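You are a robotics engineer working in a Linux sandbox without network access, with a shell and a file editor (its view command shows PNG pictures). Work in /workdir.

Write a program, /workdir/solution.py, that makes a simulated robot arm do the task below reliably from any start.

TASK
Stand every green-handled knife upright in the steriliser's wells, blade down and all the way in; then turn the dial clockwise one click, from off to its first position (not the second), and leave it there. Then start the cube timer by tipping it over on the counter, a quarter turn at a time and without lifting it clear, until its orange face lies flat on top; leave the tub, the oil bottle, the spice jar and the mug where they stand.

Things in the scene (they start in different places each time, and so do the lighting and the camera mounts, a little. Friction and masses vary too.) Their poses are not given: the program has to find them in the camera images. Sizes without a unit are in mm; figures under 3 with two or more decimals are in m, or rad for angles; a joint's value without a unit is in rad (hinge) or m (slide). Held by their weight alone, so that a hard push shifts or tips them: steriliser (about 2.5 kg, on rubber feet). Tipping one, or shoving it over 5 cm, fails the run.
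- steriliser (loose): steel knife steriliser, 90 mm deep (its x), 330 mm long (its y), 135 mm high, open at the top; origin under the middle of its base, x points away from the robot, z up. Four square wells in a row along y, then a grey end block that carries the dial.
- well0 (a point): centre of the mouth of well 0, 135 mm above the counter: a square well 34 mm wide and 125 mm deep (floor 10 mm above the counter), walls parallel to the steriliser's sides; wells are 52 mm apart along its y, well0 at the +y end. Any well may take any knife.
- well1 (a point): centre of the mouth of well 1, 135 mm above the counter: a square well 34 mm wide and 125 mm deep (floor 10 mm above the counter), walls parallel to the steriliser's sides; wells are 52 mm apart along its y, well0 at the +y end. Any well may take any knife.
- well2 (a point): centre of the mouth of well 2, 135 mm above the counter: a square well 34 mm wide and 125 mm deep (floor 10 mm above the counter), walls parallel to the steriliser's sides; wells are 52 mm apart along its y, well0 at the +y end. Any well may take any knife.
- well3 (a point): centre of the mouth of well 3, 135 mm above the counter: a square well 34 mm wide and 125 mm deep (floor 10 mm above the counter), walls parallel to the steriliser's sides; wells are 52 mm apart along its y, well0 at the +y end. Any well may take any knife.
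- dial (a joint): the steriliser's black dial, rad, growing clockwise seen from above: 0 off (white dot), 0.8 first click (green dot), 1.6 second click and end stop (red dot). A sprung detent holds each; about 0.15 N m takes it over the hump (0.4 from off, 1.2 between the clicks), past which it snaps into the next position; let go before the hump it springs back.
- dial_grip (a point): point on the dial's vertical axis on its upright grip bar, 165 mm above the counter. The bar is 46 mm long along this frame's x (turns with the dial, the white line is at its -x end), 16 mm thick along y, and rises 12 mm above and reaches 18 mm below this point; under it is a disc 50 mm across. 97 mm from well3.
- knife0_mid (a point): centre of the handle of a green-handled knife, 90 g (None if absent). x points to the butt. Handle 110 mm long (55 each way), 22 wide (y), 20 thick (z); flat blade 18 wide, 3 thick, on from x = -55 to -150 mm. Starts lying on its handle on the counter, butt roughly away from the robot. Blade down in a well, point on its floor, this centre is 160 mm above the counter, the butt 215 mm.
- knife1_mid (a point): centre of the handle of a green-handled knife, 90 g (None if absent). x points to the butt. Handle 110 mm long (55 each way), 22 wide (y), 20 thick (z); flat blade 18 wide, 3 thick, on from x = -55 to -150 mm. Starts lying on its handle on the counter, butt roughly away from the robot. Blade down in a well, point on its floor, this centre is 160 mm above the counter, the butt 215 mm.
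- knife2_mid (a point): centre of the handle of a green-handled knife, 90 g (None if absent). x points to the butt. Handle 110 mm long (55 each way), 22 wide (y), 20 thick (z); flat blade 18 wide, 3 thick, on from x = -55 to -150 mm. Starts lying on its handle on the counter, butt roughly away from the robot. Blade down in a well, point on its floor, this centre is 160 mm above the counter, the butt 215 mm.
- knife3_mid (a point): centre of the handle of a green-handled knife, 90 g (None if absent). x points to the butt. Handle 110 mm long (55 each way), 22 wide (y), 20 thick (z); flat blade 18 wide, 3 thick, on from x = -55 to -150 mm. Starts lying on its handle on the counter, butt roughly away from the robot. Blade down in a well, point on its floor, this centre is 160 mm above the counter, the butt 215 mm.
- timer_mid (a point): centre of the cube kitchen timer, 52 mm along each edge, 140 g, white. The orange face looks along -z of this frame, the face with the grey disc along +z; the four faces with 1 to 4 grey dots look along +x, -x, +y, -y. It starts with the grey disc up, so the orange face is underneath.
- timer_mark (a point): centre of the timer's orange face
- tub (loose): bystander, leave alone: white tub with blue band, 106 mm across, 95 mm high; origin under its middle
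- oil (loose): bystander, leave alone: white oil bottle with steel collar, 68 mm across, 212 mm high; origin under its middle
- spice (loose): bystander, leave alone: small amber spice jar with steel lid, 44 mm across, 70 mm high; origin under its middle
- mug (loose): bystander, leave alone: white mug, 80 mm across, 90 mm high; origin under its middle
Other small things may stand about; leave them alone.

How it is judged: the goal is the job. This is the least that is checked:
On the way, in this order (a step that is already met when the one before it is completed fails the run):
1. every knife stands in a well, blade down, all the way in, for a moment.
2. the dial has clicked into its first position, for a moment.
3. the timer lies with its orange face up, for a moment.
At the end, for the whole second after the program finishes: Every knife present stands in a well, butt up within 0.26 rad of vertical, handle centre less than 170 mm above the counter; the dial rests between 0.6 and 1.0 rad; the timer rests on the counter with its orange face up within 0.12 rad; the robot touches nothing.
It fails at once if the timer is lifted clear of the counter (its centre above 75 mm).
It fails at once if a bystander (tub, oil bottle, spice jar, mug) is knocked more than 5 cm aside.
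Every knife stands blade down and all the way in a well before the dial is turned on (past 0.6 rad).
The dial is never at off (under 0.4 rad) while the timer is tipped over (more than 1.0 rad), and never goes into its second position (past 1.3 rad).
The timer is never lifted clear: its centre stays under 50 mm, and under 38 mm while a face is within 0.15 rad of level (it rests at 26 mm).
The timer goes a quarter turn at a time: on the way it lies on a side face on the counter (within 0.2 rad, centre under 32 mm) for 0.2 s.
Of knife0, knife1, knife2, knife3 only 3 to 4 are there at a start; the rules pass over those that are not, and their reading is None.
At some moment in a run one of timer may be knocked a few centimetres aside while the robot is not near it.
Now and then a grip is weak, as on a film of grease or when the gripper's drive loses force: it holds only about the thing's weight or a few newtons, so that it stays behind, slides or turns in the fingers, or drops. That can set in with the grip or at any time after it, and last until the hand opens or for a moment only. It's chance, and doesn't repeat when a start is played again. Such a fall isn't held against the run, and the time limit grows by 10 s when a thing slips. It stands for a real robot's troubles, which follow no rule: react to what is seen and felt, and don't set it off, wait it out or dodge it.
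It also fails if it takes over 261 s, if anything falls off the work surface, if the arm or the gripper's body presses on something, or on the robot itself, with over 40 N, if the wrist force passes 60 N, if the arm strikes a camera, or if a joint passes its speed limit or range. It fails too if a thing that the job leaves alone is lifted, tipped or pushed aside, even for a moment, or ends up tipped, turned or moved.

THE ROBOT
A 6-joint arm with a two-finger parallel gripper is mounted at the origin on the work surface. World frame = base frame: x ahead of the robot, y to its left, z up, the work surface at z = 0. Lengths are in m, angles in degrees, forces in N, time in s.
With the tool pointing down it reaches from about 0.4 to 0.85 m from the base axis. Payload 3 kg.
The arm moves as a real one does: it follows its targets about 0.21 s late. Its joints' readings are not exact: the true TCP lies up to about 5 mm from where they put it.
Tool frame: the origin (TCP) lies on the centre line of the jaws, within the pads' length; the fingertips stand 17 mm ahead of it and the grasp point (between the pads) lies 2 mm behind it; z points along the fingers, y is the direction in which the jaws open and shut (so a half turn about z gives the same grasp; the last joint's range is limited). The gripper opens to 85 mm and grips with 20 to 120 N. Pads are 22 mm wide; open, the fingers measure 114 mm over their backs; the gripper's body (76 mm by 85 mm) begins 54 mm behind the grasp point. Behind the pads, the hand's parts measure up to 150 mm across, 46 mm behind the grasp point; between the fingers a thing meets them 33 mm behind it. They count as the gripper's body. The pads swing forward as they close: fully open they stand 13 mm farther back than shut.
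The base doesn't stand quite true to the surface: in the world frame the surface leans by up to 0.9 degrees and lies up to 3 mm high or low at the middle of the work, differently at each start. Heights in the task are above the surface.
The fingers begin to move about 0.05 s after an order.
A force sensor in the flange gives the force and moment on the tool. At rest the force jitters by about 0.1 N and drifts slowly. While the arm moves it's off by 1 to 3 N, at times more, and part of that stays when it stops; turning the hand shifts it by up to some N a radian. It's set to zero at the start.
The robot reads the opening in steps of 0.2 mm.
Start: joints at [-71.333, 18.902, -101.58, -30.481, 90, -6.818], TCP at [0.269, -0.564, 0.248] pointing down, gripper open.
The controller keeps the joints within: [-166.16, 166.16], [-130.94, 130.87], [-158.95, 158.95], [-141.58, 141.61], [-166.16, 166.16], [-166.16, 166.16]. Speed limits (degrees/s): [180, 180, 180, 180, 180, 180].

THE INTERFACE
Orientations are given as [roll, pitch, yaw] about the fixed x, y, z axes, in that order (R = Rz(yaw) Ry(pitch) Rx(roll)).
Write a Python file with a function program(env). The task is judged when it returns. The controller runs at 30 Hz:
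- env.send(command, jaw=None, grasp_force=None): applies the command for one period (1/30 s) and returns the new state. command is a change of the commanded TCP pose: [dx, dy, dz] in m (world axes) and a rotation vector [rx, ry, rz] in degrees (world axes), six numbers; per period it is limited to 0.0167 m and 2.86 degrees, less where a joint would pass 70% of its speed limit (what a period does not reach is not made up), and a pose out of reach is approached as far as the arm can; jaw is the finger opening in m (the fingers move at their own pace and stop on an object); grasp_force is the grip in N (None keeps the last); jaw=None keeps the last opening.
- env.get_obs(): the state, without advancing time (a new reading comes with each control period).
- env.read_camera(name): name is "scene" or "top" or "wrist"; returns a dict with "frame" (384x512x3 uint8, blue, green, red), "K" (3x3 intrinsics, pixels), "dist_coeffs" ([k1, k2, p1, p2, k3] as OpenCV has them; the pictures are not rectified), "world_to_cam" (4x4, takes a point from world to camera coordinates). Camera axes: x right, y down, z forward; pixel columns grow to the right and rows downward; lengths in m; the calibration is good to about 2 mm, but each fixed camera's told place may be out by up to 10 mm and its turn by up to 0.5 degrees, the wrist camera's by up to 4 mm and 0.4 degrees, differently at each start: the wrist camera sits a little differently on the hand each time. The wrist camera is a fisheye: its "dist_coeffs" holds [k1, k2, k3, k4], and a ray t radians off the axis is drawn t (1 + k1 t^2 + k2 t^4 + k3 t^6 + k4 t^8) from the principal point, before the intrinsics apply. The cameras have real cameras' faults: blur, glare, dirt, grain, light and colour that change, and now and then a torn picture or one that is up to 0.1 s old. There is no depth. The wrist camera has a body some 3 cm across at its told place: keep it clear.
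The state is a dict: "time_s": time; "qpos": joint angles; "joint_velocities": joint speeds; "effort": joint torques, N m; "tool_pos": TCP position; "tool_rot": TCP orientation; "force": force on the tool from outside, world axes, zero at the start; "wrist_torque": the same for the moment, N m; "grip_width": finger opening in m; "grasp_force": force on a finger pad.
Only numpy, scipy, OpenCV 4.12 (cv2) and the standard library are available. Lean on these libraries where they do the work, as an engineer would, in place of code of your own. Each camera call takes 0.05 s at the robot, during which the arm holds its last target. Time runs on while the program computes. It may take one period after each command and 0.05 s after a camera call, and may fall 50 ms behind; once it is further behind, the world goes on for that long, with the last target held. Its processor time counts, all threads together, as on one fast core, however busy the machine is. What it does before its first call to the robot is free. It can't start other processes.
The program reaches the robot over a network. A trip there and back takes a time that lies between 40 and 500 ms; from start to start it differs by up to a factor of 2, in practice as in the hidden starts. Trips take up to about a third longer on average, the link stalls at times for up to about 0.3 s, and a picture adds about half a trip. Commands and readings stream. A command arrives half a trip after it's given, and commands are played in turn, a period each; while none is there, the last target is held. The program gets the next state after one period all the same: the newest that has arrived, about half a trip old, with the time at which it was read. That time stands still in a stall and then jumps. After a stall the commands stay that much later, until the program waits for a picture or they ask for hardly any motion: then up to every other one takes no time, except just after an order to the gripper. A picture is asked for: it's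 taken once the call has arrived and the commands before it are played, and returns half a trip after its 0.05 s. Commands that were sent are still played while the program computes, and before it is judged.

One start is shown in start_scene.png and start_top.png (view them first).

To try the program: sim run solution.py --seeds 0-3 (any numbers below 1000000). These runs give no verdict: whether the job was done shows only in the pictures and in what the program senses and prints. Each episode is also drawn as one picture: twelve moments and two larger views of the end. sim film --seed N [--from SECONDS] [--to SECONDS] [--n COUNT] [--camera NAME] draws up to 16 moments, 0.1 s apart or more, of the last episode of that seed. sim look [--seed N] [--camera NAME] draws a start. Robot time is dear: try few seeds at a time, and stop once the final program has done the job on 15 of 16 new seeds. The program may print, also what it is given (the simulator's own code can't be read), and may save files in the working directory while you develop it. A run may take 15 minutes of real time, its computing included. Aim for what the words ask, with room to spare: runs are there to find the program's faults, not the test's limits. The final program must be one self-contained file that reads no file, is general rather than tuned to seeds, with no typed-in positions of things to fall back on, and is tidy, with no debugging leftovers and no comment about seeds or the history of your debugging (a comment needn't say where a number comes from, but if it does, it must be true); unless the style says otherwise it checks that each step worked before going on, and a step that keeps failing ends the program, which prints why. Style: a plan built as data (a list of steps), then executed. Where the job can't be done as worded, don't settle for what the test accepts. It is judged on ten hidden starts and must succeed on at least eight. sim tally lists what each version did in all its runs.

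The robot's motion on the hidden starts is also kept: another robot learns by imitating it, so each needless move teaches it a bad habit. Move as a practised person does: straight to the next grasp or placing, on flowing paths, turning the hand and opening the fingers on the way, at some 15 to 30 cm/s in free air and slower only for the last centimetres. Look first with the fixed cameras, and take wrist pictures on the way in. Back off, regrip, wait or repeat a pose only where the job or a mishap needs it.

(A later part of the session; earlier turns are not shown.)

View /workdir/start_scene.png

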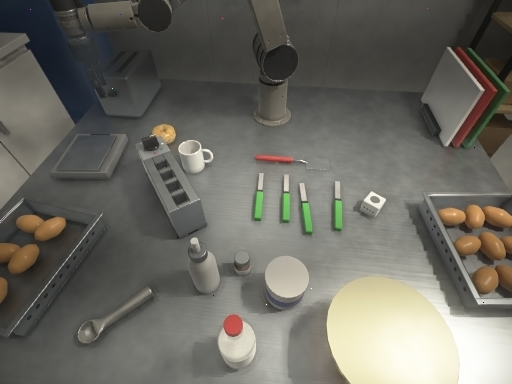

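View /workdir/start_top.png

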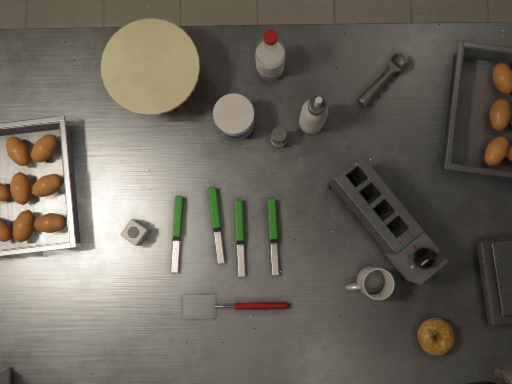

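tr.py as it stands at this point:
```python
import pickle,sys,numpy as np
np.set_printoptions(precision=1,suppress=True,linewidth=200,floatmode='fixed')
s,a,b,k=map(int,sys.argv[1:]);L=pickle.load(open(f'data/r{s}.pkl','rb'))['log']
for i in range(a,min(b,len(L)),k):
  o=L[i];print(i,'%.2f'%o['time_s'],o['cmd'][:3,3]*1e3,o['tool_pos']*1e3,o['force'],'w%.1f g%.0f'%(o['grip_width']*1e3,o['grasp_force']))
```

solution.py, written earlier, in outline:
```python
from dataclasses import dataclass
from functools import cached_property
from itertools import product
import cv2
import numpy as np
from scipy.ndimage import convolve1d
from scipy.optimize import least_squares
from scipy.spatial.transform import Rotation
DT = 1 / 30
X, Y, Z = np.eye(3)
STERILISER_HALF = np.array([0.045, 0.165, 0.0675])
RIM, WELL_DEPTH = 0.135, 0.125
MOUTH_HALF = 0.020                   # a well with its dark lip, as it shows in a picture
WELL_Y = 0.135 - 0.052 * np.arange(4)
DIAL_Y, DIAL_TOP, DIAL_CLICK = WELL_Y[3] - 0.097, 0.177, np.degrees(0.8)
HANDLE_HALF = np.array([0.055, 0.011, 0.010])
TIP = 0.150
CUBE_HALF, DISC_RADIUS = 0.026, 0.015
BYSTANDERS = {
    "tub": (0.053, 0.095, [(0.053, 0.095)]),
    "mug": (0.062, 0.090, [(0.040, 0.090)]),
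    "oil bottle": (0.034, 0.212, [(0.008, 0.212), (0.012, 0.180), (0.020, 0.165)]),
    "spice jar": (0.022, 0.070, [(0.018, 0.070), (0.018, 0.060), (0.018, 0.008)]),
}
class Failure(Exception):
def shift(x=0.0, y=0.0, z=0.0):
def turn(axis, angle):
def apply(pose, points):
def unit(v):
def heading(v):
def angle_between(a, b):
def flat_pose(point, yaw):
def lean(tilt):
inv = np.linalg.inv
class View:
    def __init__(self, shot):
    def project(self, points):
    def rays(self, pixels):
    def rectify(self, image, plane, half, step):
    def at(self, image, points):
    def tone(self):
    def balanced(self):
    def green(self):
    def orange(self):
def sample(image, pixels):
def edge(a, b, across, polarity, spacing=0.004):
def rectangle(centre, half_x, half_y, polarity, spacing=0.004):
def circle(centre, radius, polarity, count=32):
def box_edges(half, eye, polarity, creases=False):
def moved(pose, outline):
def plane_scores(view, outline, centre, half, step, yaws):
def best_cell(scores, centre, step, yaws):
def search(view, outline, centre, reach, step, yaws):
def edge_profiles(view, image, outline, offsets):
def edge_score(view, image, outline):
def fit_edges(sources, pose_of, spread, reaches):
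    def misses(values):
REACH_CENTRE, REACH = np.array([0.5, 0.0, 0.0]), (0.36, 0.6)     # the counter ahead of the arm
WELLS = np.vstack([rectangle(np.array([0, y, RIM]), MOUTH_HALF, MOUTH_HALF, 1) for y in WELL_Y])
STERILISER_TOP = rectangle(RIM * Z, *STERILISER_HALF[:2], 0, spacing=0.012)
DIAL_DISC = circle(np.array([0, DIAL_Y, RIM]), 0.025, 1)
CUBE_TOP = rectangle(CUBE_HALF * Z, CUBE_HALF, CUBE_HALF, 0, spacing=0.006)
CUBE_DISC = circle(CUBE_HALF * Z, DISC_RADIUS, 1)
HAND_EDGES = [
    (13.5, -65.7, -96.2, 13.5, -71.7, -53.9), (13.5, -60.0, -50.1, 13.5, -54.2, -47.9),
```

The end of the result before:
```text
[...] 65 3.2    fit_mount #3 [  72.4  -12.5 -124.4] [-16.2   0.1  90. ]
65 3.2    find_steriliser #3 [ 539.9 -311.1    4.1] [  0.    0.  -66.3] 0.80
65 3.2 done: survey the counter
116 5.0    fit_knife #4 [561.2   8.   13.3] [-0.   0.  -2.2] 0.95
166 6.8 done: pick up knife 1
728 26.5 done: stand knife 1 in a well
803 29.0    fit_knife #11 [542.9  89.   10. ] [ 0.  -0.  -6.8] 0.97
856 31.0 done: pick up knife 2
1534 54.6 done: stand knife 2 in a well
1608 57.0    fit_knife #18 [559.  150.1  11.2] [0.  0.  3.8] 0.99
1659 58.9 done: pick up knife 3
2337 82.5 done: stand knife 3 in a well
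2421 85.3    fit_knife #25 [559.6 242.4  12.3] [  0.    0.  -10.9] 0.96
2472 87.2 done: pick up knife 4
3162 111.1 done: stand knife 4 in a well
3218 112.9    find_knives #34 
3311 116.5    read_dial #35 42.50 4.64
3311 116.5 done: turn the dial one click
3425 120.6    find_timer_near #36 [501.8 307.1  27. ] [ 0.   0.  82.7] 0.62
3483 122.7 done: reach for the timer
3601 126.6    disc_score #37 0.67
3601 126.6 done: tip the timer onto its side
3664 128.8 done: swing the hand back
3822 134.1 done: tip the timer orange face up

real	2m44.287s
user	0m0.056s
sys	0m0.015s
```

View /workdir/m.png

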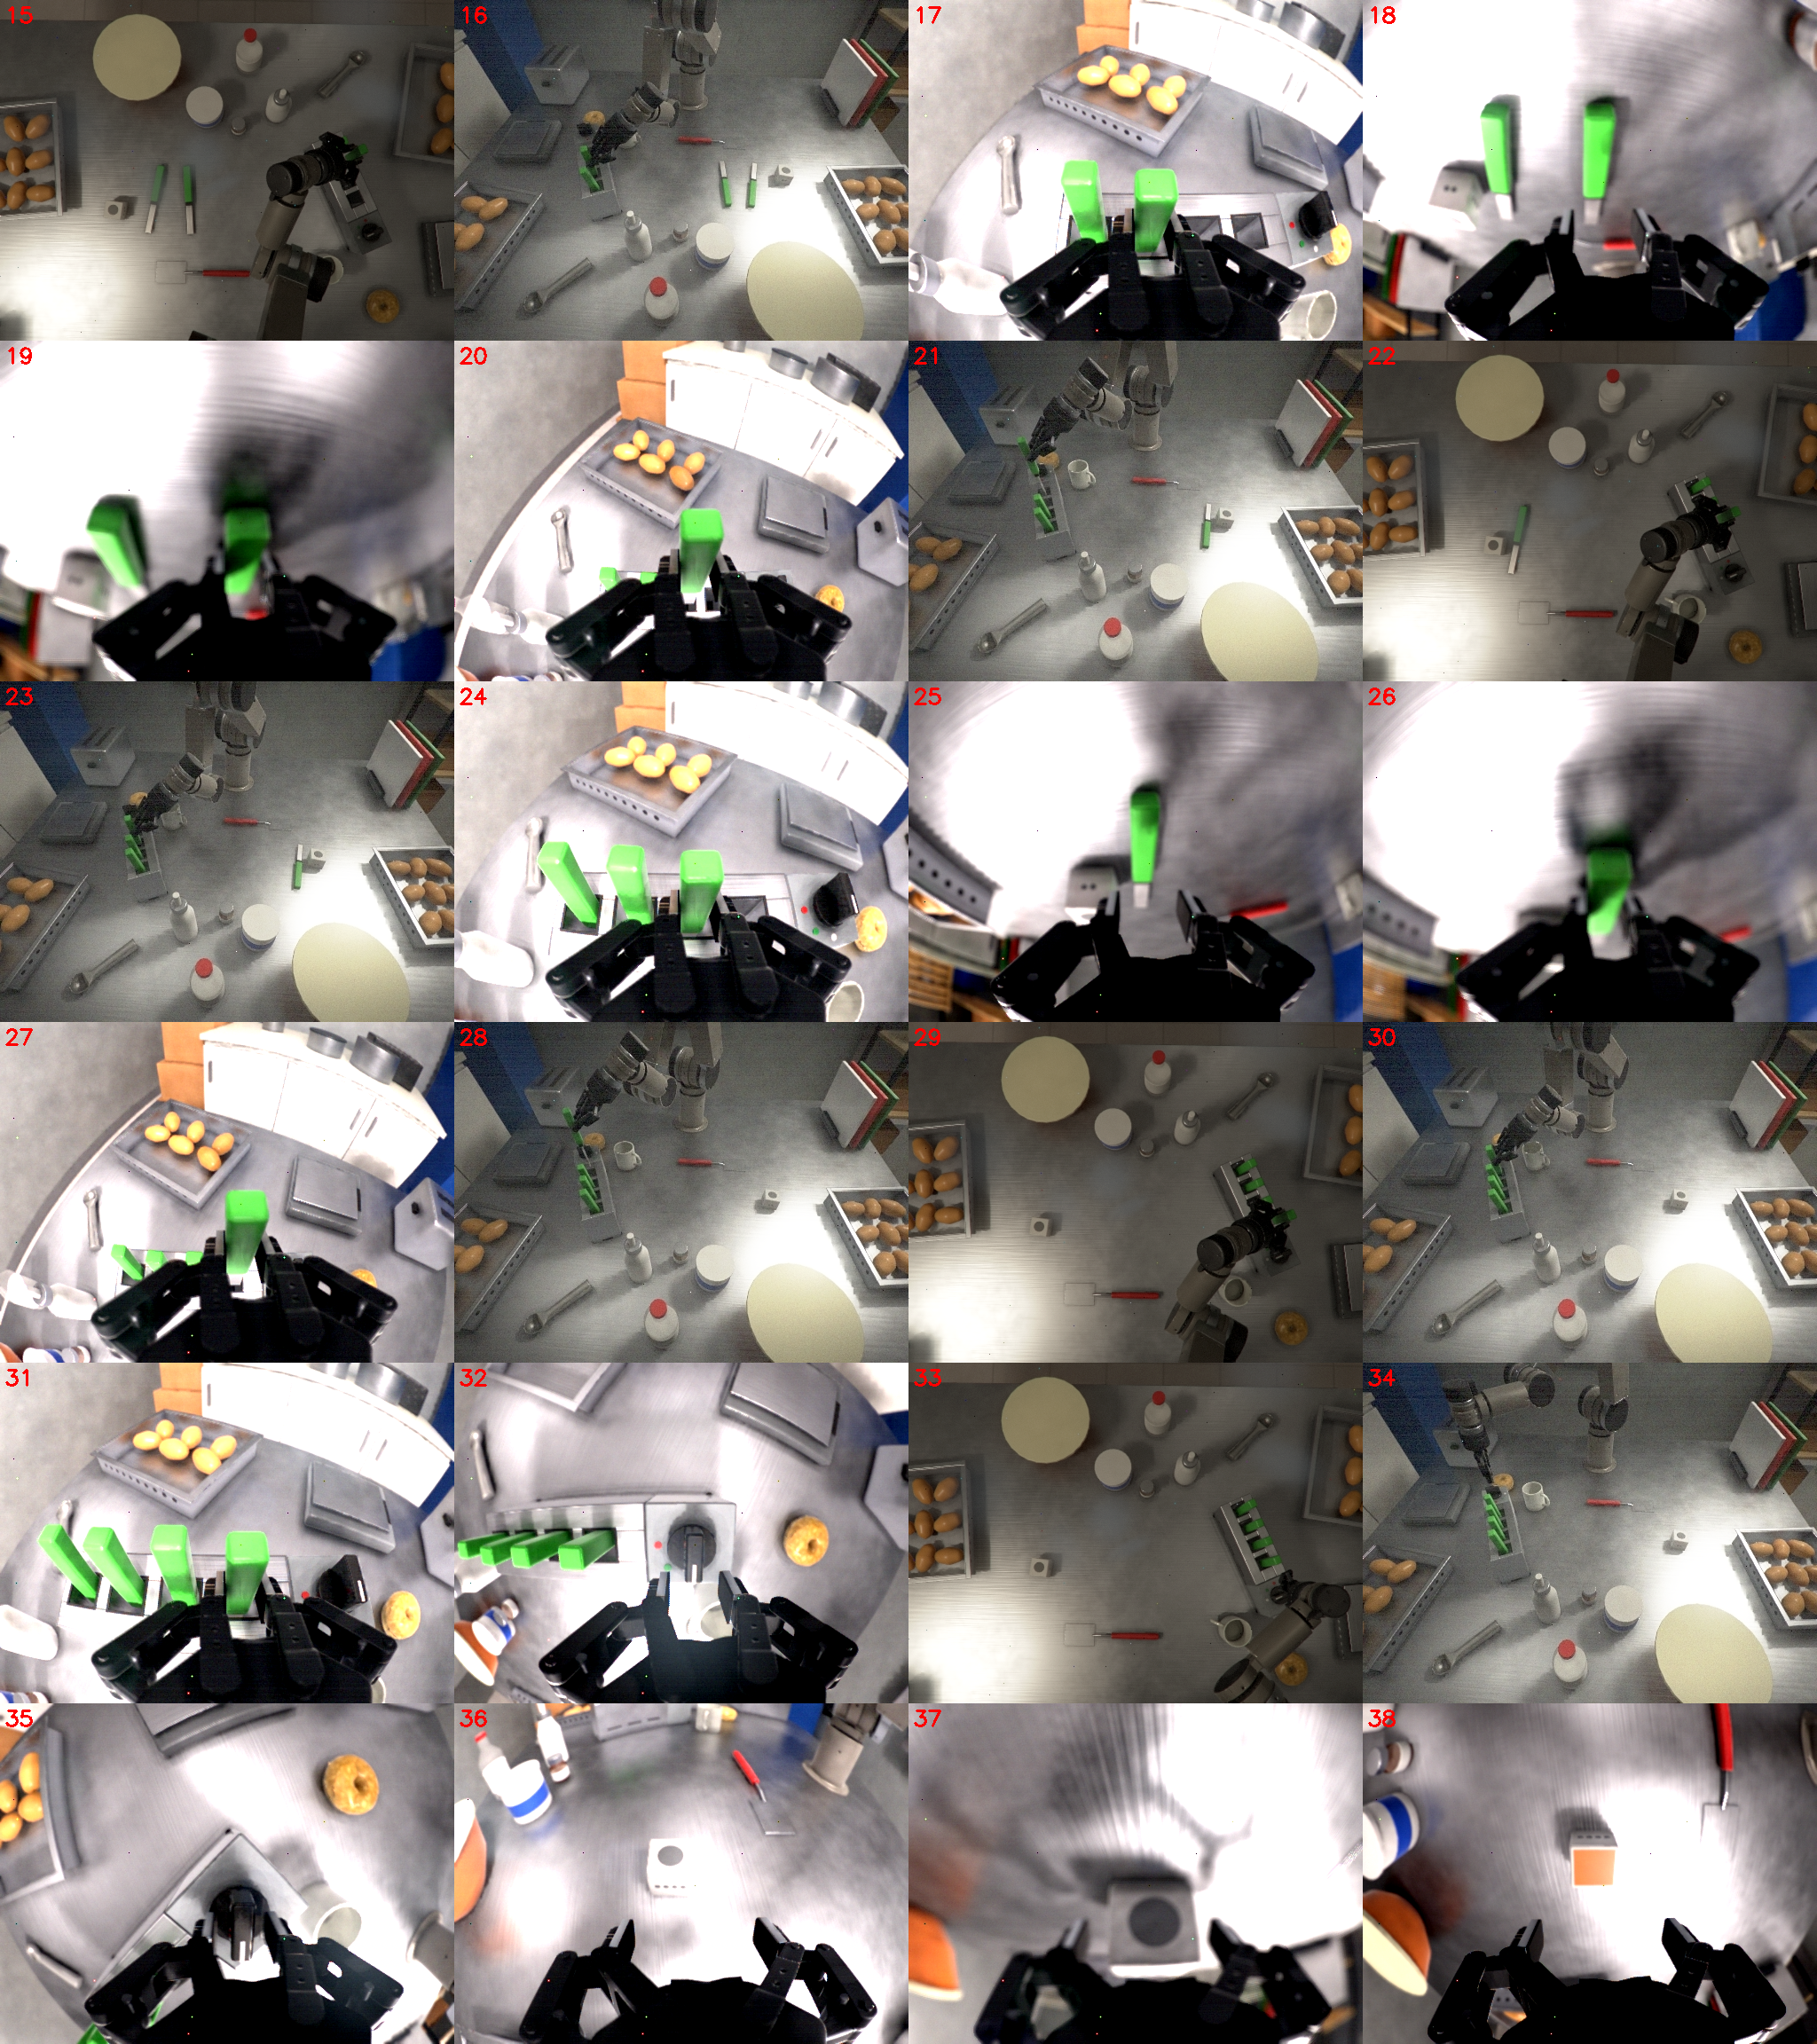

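```bash
cd /workdir; cat > dv.py <<'E'
from solution import *
import pickle,sys,time
np.set_printoptions(precision=1,suppress=True,linewidth=200)
def load(s): return pickle.load(open(f'data/r{s}.pkl','rb'))
def de(L,x):
    if isinstance(x,tuple) and x[0]=='view':
        v=View(L['pics'][x[1]]);v.pose=x[2];v.idx=x[1];return v
    return [de(L,y) for y in x] if isinstance(x,list) else x
def calls(L,n): return [(de(L,a),r) for m,a,r in L['calls'] if m==n]
def fmt(r): return '%s %s'%(r[:3,3]*1e3,Rotation.from_matrix(r[:3,:3]).as_euler('xyz',degrees=True))
def crop(v,pts,img=None,w=50,h=80,k=4):
    uv=v.project(pts);c=((uv.min(0)+uv.max(0))/2).astype(int);I=v.frame if img is None else cv2.cvtColor(np.clip(img,0,255).astype(np.uint8),8)
    I=cv2.resize(cv2.getRectSubPix(I,(2*w+1,2*h+1),(float(c[0]),float(c[1]))),None,fx=k,fy=k,interpolation=cv2.INTER_CUBIC)
    for p in uv: cv2.circle(I,tuple(((p-c+[w+.5,h+.5])*k).astype(int).tolist()),1,(0,0,255),-1)
    return I
def sheet(I,n):
    while len(I)%n:I.append(I[0]*0)
    cv2.imwrite('m.png',np.vstack([np.hstack(I[k:k+n]) for k in range(0,len(I),n)]))
def ol(v,P,f): return moved(P,f(apply(inv(P),v.pose[:3,3])))[:,:3]
E
python3 -c "
from dv import *
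I=[]
for s in (1,0,2):
  L=load(s)
  for a,r in calls(L,'fit_knife')[:2]:
    v=a[0];p=ol(v,r[0],handle_outline);I+=[crop(v,p),crop(v,p,v.green*20)]
sheet(I[::2]+I[1::2],5)
"; python3 tr.py 1 135 170 2;  python3 tr.py 2 2540 2600 3; python3 tr.py 0 3230 3311 4; python3 tr.py 0 3475 3790 5
```

View /workdir/m.png

```text
135 5.63 [529.7  -3.9  38.8] [537.4   5.1  63.1] [ 4.7  7.1 -4.3] w41.9 g0
137 5.70 [529.3  -4.3  34.3] [535.1   2.5  56.5] [ 3.7  5.8 -5.2] w41.9 g0
139 5.77 [529.2  -4.4  30.1] [533.2   0.2  50.2] [ 3.8  6.4 -4.9] w41.9 g0
141 5.83 [529.2  -4.4  26.1] [531.7  -1.6  44.5] [ 4.1  6.2 -4.5] w41.9 g0
143 5.90 [529.2  -4.4  22.2] [530.7  -2.8  39.4] [ 3.4  6.7 -4.7] w41.9 g0
145 5.97 [529.2  -4.4  18.3] [530.2  -3.6  34.7] [ 2.8  6.1 -4.8] w41.9 g0
147 6.03 [529.2  -4.4  15.1] [529.9  -4.0  30.3] [ 4.0  5.3 -3.6] w41.9 g0
149 6.10 [529.2  -4.4  12.9] [529.7  -4.3  26.2] [ 3.7  6.5 -4.4] w41.9 g0
151 6.17 [529.2  -4.4  11.7] [529.5  -4.4  22.3] [ 3.9  5.6 -4.6] w41.9 g0
153 6.23 [529.2  -4.4  11.4] [529.5  -4.5  18.9] [3.5 7.1 7.8] w42.1 g7
2540 89.60 [577.4 242.9  21.9] [577.4 242.8  23.5] [-0.3  2.3 -1.1] w41.4 g0
2543 89.70 [577.4 242.9  21.9] [577.4 242.7  23.0] [-0.0  2.7 -1.5] w27.6 g0
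2546 89.80 [577.4 242.9  21.9] [577.4 242.7  22.9] [-0.6  1.9  6.4] w21.5 g24
2549 90.07 [577.4 242.9  22.1] [577.4 242.7  22.9] [-0.4  1.9 -1.4] w21.9 g5
2552 90.17 [577.4 242.9  25.5] [577.4 242.7  22.9] [-0.4  2.6 -1.0] w21.9 g4
2555 90.27 [577.3 242.8  35.7] [577.4 242.7  22.8] [-0.5  2.2 -1.3] w21.9 g4
2558 90.37 [576.9 239.8  51.6] [577.4 242.7  22.9] [-0.8  2.2 -1.4] w21.9 g4
2561 90.47 [575.3 228.9  68.6] [575.4 242.3  25.0] [ 0.8  3.1 -3.9] w21.9 g4
2564 90.57 [572.3 209.7  84.7] [576.6 241.0  38.6] [ 0.8  3.3 -2.3] w21.9 g1
2567 90.67 [568.9 187.0 100.5] [574.2 235.1  54.9] [ 0.9  3.0 -3.0] w8.9 g0
2570 90.77 [565.5 164.2 116.3] [572.8 221.8  70.6] [ 0.3  3.0 -0.5] w0.0 g0
2573 90.86 [562.0 141.3 132.1] [571.1 205.1  85.3] [ 0.1  3.6 -0.5] w0.0 g0
2576 90.97 [558.6 118.4 147.8] [568.3 182.3 102.7] [ 0.8  2.8 -1.1] w0.0 g0
2579 91.07 [555.1  95.2 163.1] [565.2 160.1 118.5] [ 0.2  2.7 -1.3] w0.0 g0
2582 91.17 [551.5  71.7 177.9] [561.8 137.5 134.2] [ 0.8  2.3 -1.7] w0.0 g0
2585 91.27 [547.9  48.1 192.5] [558.4 114.5 149.6] [-1.6  2.3 -1.2] w0.0 g0
2588 91.37 [544.4  24.5 207.1] [554.9  91.3 164.6] [ 0.4  0.7 -0.6] w0.0 g0
2591 91.47 [540.8   0.9 221.8] [551.4  67.9 179.3] [ 0.8  2.0 -1.0] w0.0 g0
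2594 91.57 [537.3 -22.7 236.4] [547.9  44.3 194.0] [ 0.9  1.0 -1.3] w0.0 g0
2597 91.67 [533.7 -46.3 251.0] [544.5  20.8 208.5] [-0.2  1.9 -1.6] w0.0 g0
3230 113.82 [ 432.2 -359.2  214.0] [ 431.7 -358.7  226.7] [ 0.2  0.2 -0.3] w36.1 g0
3234 113.95 [ 432.6 -359.8  202.1] [ 433.0 -360.1  226.7] [-0.5  0.1 -0.7] w36.1 g0
3238 114.08 [ 432.9 -360.4  190.2] [ 433.5 -360.7  217.4] [0.2 1.0 1.6] w36.1 g0
3242 114.22 [ 433.2 -360.8  180.3] [ 433.4 -360.5  204.3] [ 0.6  0.6 -0.1] w36.1 g0
3246 114.35 [ 433.4 -361.0  176.4] [ 433.5 -360.7  192.1] [ 0.5 -0.2  0.5] w36.1 g0
3250 114.48 [ 433.4 -361.1  176.1] [ 433.2 -361.3  183.0] [0.4 0.3 0.5] w36.1 g0
3254 114.62 [ 433.4 -361.1  176.1] [ 433.2 -361.4  178.6] [ 0.7  0.3 -0.4] w36.1 g0
3258 114.75 [ 433.4 -361.1  176.1] [ 433.3 -361.5  177.3] [ 0.3 -0.0  0.2] w25.2 g0
3262 114.88 [ 433.4 -361.1  176.1] [ 432.9 -362.1  177.3] [-8.3  0.8  5.9] w15.5 g24
3266 115.02 [ 433.4 -361.1  176.1] [ 432.9 -362.1  177.3] [-8.4  1.0  6.0] w15.5 g24
3270 115.15 [ 433.4 -361.1  176.1] [ 432.9 -362.1  177.3] [-8.5  0.9  6.4] w15.5 g24
3274 115.28 [ 433.4 -361.1  176.1] [ 432.9 -362.1  177.3] [-7.8 -0.1  6.0] w15.5 g24
3278 115.42 [ 433.4 -361.1  176.1] [ 432.9 -362.1  177.3] [-7.6 -0.2  5.8] w15.5 g24
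3282 115.55 [ 433.4 -361.1  176.1] [ 432.9 -362.1  177.3] [-6.7 -0.8  6.6] w15.5 g24
3286 115.68 [ 433.4 -361.1  176.1] [ 432.9 -362.1  177.3] [-6.6 -1.1  5.7] w15.5 g24
3290 115.82 [ 433.4 -361.1  176.1] [ 432.9 -362.1  177.3] [-6.3 -2.3  6.2] w15.5 g24
3294 115.95 [ 433.4 -361.1  176.1] [ 432.9 -362.1  177.3] [-5.8 -3.2  6.5] w15.5 g24
3298 116.08 [ 433.4 -361.1  176.1] [ 432.9 -362.1  177.3] [-4.2 -3.9  5.5] w15.5 g24
3302 116.16 [ 433.4 -361.1  176.1] [ 432.9 -362.1  177.3] [-5.0 -4.6  6.4] w15.5 g24
3306 116.16 [ 433.4 -361.1  176.1] [ 432.9 -362.1  177.3] [-5.0 -4.6  6.4] w15.5 g24
3310 116.48 [ 433.4 -361.1  176.1] [ 432.9 -362.1  177.3] [-4.4 -5.1  6.1] w15.5 g24
3475 122.42 [502.6 313.2  33.1] [501.5 327.1  42.2] [ 4.2 -4.7 -5.2] w85.0 g0
3480 122.59 [502.5 312.7  32.7] [501.8 318.0  35.8] [ 3.8 -4.7 -5.2] w85.0 g0
3485 122.76 [502.5 312.7  32.7] [502.2 313.9  33.7] [ 4.0 -4.6 -5.1] w85.0 g0
3490 122.92 [502.5 312.7  32.7] [502.4 312.9  33.3] [ 3.9 -4.4 -4.9] w65.8 g0
3495 123.09 [502.5 312.7  32.7] [502.8 312.7  33.6] [ 3.8 -4.3 -6.4] w51.6 g52
3500 123.26 [502.5 312.3  32.9] [502.8 312.7  33.6] [ 4.2 -4.0 -6.5] w51.6 g52
3505 123.42 [502.3 311.2  33.9] [502.9 311.9  33.5] [ 3.0 -3.7 -5.2] w51.6 g52
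3510 123.59 [502.1 309.2  35.4] [503.0 311.0  34.1] [ 4.7 -5.7 -3.3] w51.6 g52
3515 123.76 [501.7 306.5  37.4] [502.9 309.7  35.3] [ 4.4 -3.0 -3.0] w51.6 g52
3520 123.92 [501.3 302.8  39.6] [502.7 307.5  37.0] [ 4.9 -2.9 -2.6] w51.6 g52
3525 124.09 [500.7 298.3  41.7] [502.4 304.5  39.0] [ 4.3 -1.2 -0.5] w51.6 g52
3530 124.26 [500.0 293.1  43.5] [502.1 300.6  41.0] [ 4.0 -0.6  1.5] w51.6 g53
3535 124.42 [499.3 287.4  44.8] [501.6 295.9  42.9] [4.1 0.5 4.3] w51.6 g53
3540 124.59 [498.5 281.3  45.4] [501.0 290.6  44.4] [ 4.8 -0.0  5.5] w51.6 g53
3545 124.76 [497.7 275.3  44.9] [500.8 284.7  48.0] [ 4.4 -1.4 -2.4] w51.6 g52
3550 124.92 [497.0 269.5  43.4] [500.6 278.8  49.4] [ 5.3 -1.9 -2.0] w51.6 g52
3555 125.09 [496.3 264.3  41.4] [499.9 272.9  48.5] [ 5.0 -1.6 -0.1] w51.6 g52
3560 125.26 [495.7 259.8  38.9] [499.3 267.3  46.9] [ 3.7 -1.6  1.7] w51.6 g52
3565 125.42 [495.3 256.2  36.4] [498.6 262.4  44.8] [ 3.9 -1.3  1.6] w51.6 g52
3570 125.59 [494.9 253.4  34.1] [498.1 258.1  42.6] [ 4.4 -1.7  3.1] w51.6 g52
3575 125.76 [494.7 251.4  32.1] [497.7 254.7  40.3] [ 4.2 -2.2  2.8] w51.6 g52
3580 125.92 [494.5 250.3  30.8] [497.0 252.1  38.1] [ 4.1 -2.7  2.8] w51.6 g52
3585 126.09 [494.5 249.9  30.1] [495.3 250.4  35.5] [ 4.4 -3.6  4.9] w51.6 g52
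3590 126.26 [494.5 249.9  30.1] [493.9 250.1  34.5] [ 5.4 -4.6 20.8] w51.6 g53
3595 126.42 [494.5 249.9  30.1] [493.8 250.0  34.2] [ 5.1 -3.8  3.5] w52.9 g0
3600 126.59 [494.5 249.9  30.1] [493.5 249.7  32.4] [ 4.1 -3.6  5.9] w76.2 g0
3605 126.91 [494.5 249.8  30.6] [494.5 249.7  31.6] [ 4.3 -3.3  5.4] w85.0 g0
3610 127.08 [494.4 249.5  32.2] [494.6 247.9  29.2] [ 4.4 -3.1  5.1] w85.0 g0
3615 127.24 [494.4 249.5  34.7] [497.9 246.6  30.8] [ 5.4 -3.3  4.3] w85.0 g0
3620 127.41 [494.5 250.3  37.7] [498.5 246.7  32.7] [ 3.3 -3.9  4.7] w85.0 g0
3625 127.58 [494.8 252.5  40.5] [496.7 247.1  33.7] [ 4.5 -2.3  4.5] w85.0 g0
3630 127.74 [495.2 255.5  41.8] [495.1 248.1  34.6] [ 3.6 -3.5  3.0] w85.0 g0
3635 127.91 [495.6 258.6  41.1] [495.5 250.4  35.8] [ 5.2 -2.2  0.5] w85.0 g0
3640 128.07 [495.9 260.7  39.0] [495.8 253.0  35.8] [ 4.5 -2.0 -1.0] w85.0 g0
3645 128.24 [496.0 261.6  36.5] [496.1 255.3  34.7] [ 4.3 -3.8 -2.1] w85.0 g0
3650 128.41 [496.0 261.6  34.4] [497.7 257.8  37.2] [ 4.8 -3.2 -3.4] w85.0 g0
3655 128.57 [495.9 261.3  33.1] [498.1 258.7  36.8] [ 5.1 -3.6 -4.7] w85.0 g0
3660 128.74 [495.9 261.1  32.7] [497.9 258.7  35.7] [ 4.5 -4.8 -4.7] w85.0 g0
3665 128.91 [495.9 261.1  32.7] [497.8 258.6  35.3] [ 4.1 -4.8 -5.2] w85.0 g0
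3670 129.07 [495.9 261.1  32.7] [497.2 259.3  34.5] [ 5.0 -4.9 -4.6] w70.5 g0
3675 129.24 [495.9 261.1  32.7] [496.8 260.3  34.1] [ 4.5 -5.0 -4.9] w51.4 g52
3680 129.41 [495.9 260.9  33.1] [496.8 260.5  34.1] [ 4.5 -7.1  1.7] w51.4 g52
3685 129.57 [495.8 259.9  34.2] [496.8 260.5  34.1] [ 4.9 -7.0  1.5] w51.4 g52
3690 129.74 [495.5 258.1  36.0] [497.7 261.3  34.0] [ 5.1 -7.9 15.8] w51.4 g53
3695 129.91 [495.2 255.5  38.9] [497.0 261.4  35.1] [ 6.3 -8.8 15.4] w51.4 g53
3700 130.07 [494.7 252.0  42.0] [496.8 259.5  37.2] [ 7.9 -6.2 12.1] w51.4 g53
3705 130.24 [494.2 247.7  44.9] [496.5 256.8  39.9] [ 7.7 -3.9 13.3] w51.4 g53
3710 130.41 [493.5 242.6  47.5] [496.1 253.2  42.6] [ 5.0 -2.7 17.0] w51.4 g54
3715 130.57 [492.8 237.0  49.7] [495.7 248.9  45.4] [ 4.8 -2.4 23.5] w51.4 g54
3720 130.74 [492.0 231.0  51.5] [495.2 243.7  47.7] [ 0.7 -2.3 29.9] w51.6 g55
3725 130.91 [491.3 224.9  52.5] [493.8 237.9  50.2] [ 4.1 -2.2 -1.8] w51.4 g52
3730 131.07 [490.5 219.1  51.3] [492.6 232.0  51.7] [ 4.8 -1.8 -2.0] w51.4 g52
3735 131.24 [489.8 213.7  49.3] [492.0 226.0  51.5] [ 5.0 -2.6  2.4] w51.4 g52
3740 131.41 [489.2 209.1  47.2] [491.9 220.5  50.6] [ 2.7 -3.3 11.2] w51.4 g53
3745 131.57 [488.7 205.3  45.2] [491.7 215.6  49.2] [ 1.7 -4.8 16.7] w51.4 g53
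3750 131.74 [488.4 202.3  43.5] [491.3 211.2  47.4] [ 2.6 -6.4 18.7] w51.4 g54
3755 131.91 [488.1 200.2  42.3] [490.8 207.5  45.6] [ 4.0 -5.5 16.9] w51.4 g53
3760 132.07 [487.9 198.9  41.2] [490.3 204.7  43.9] [ 5.5 -4.4 14.4] w51.4 g53
3765 132.24 [487.9 198.4  40.7] [489.9 202.8  42.6] [ 5.8 -5.4 14.0] w51.4 g53
3770 132.41 [487.9 198.3  40.7] [489.7 201.7  41.8] [ 4.3 -5.8 14.6] w51.4 g53
3775 132.57 [487.9 198.3  40.7] [489.6 201.4  41.6] [ 4.9 -5.2 14.3] w51.4 g53
3780 132.74 [487.8 198.2  40.8] [488.3 200.4  40.4] [ 4.4 -3.5  4.9] w71.5 g0
3785 132.91 [487.3 193.9  45.2] [488.0 199.1  40.8] [ 3.9 -3.3  5.5] w85.0 g0
```

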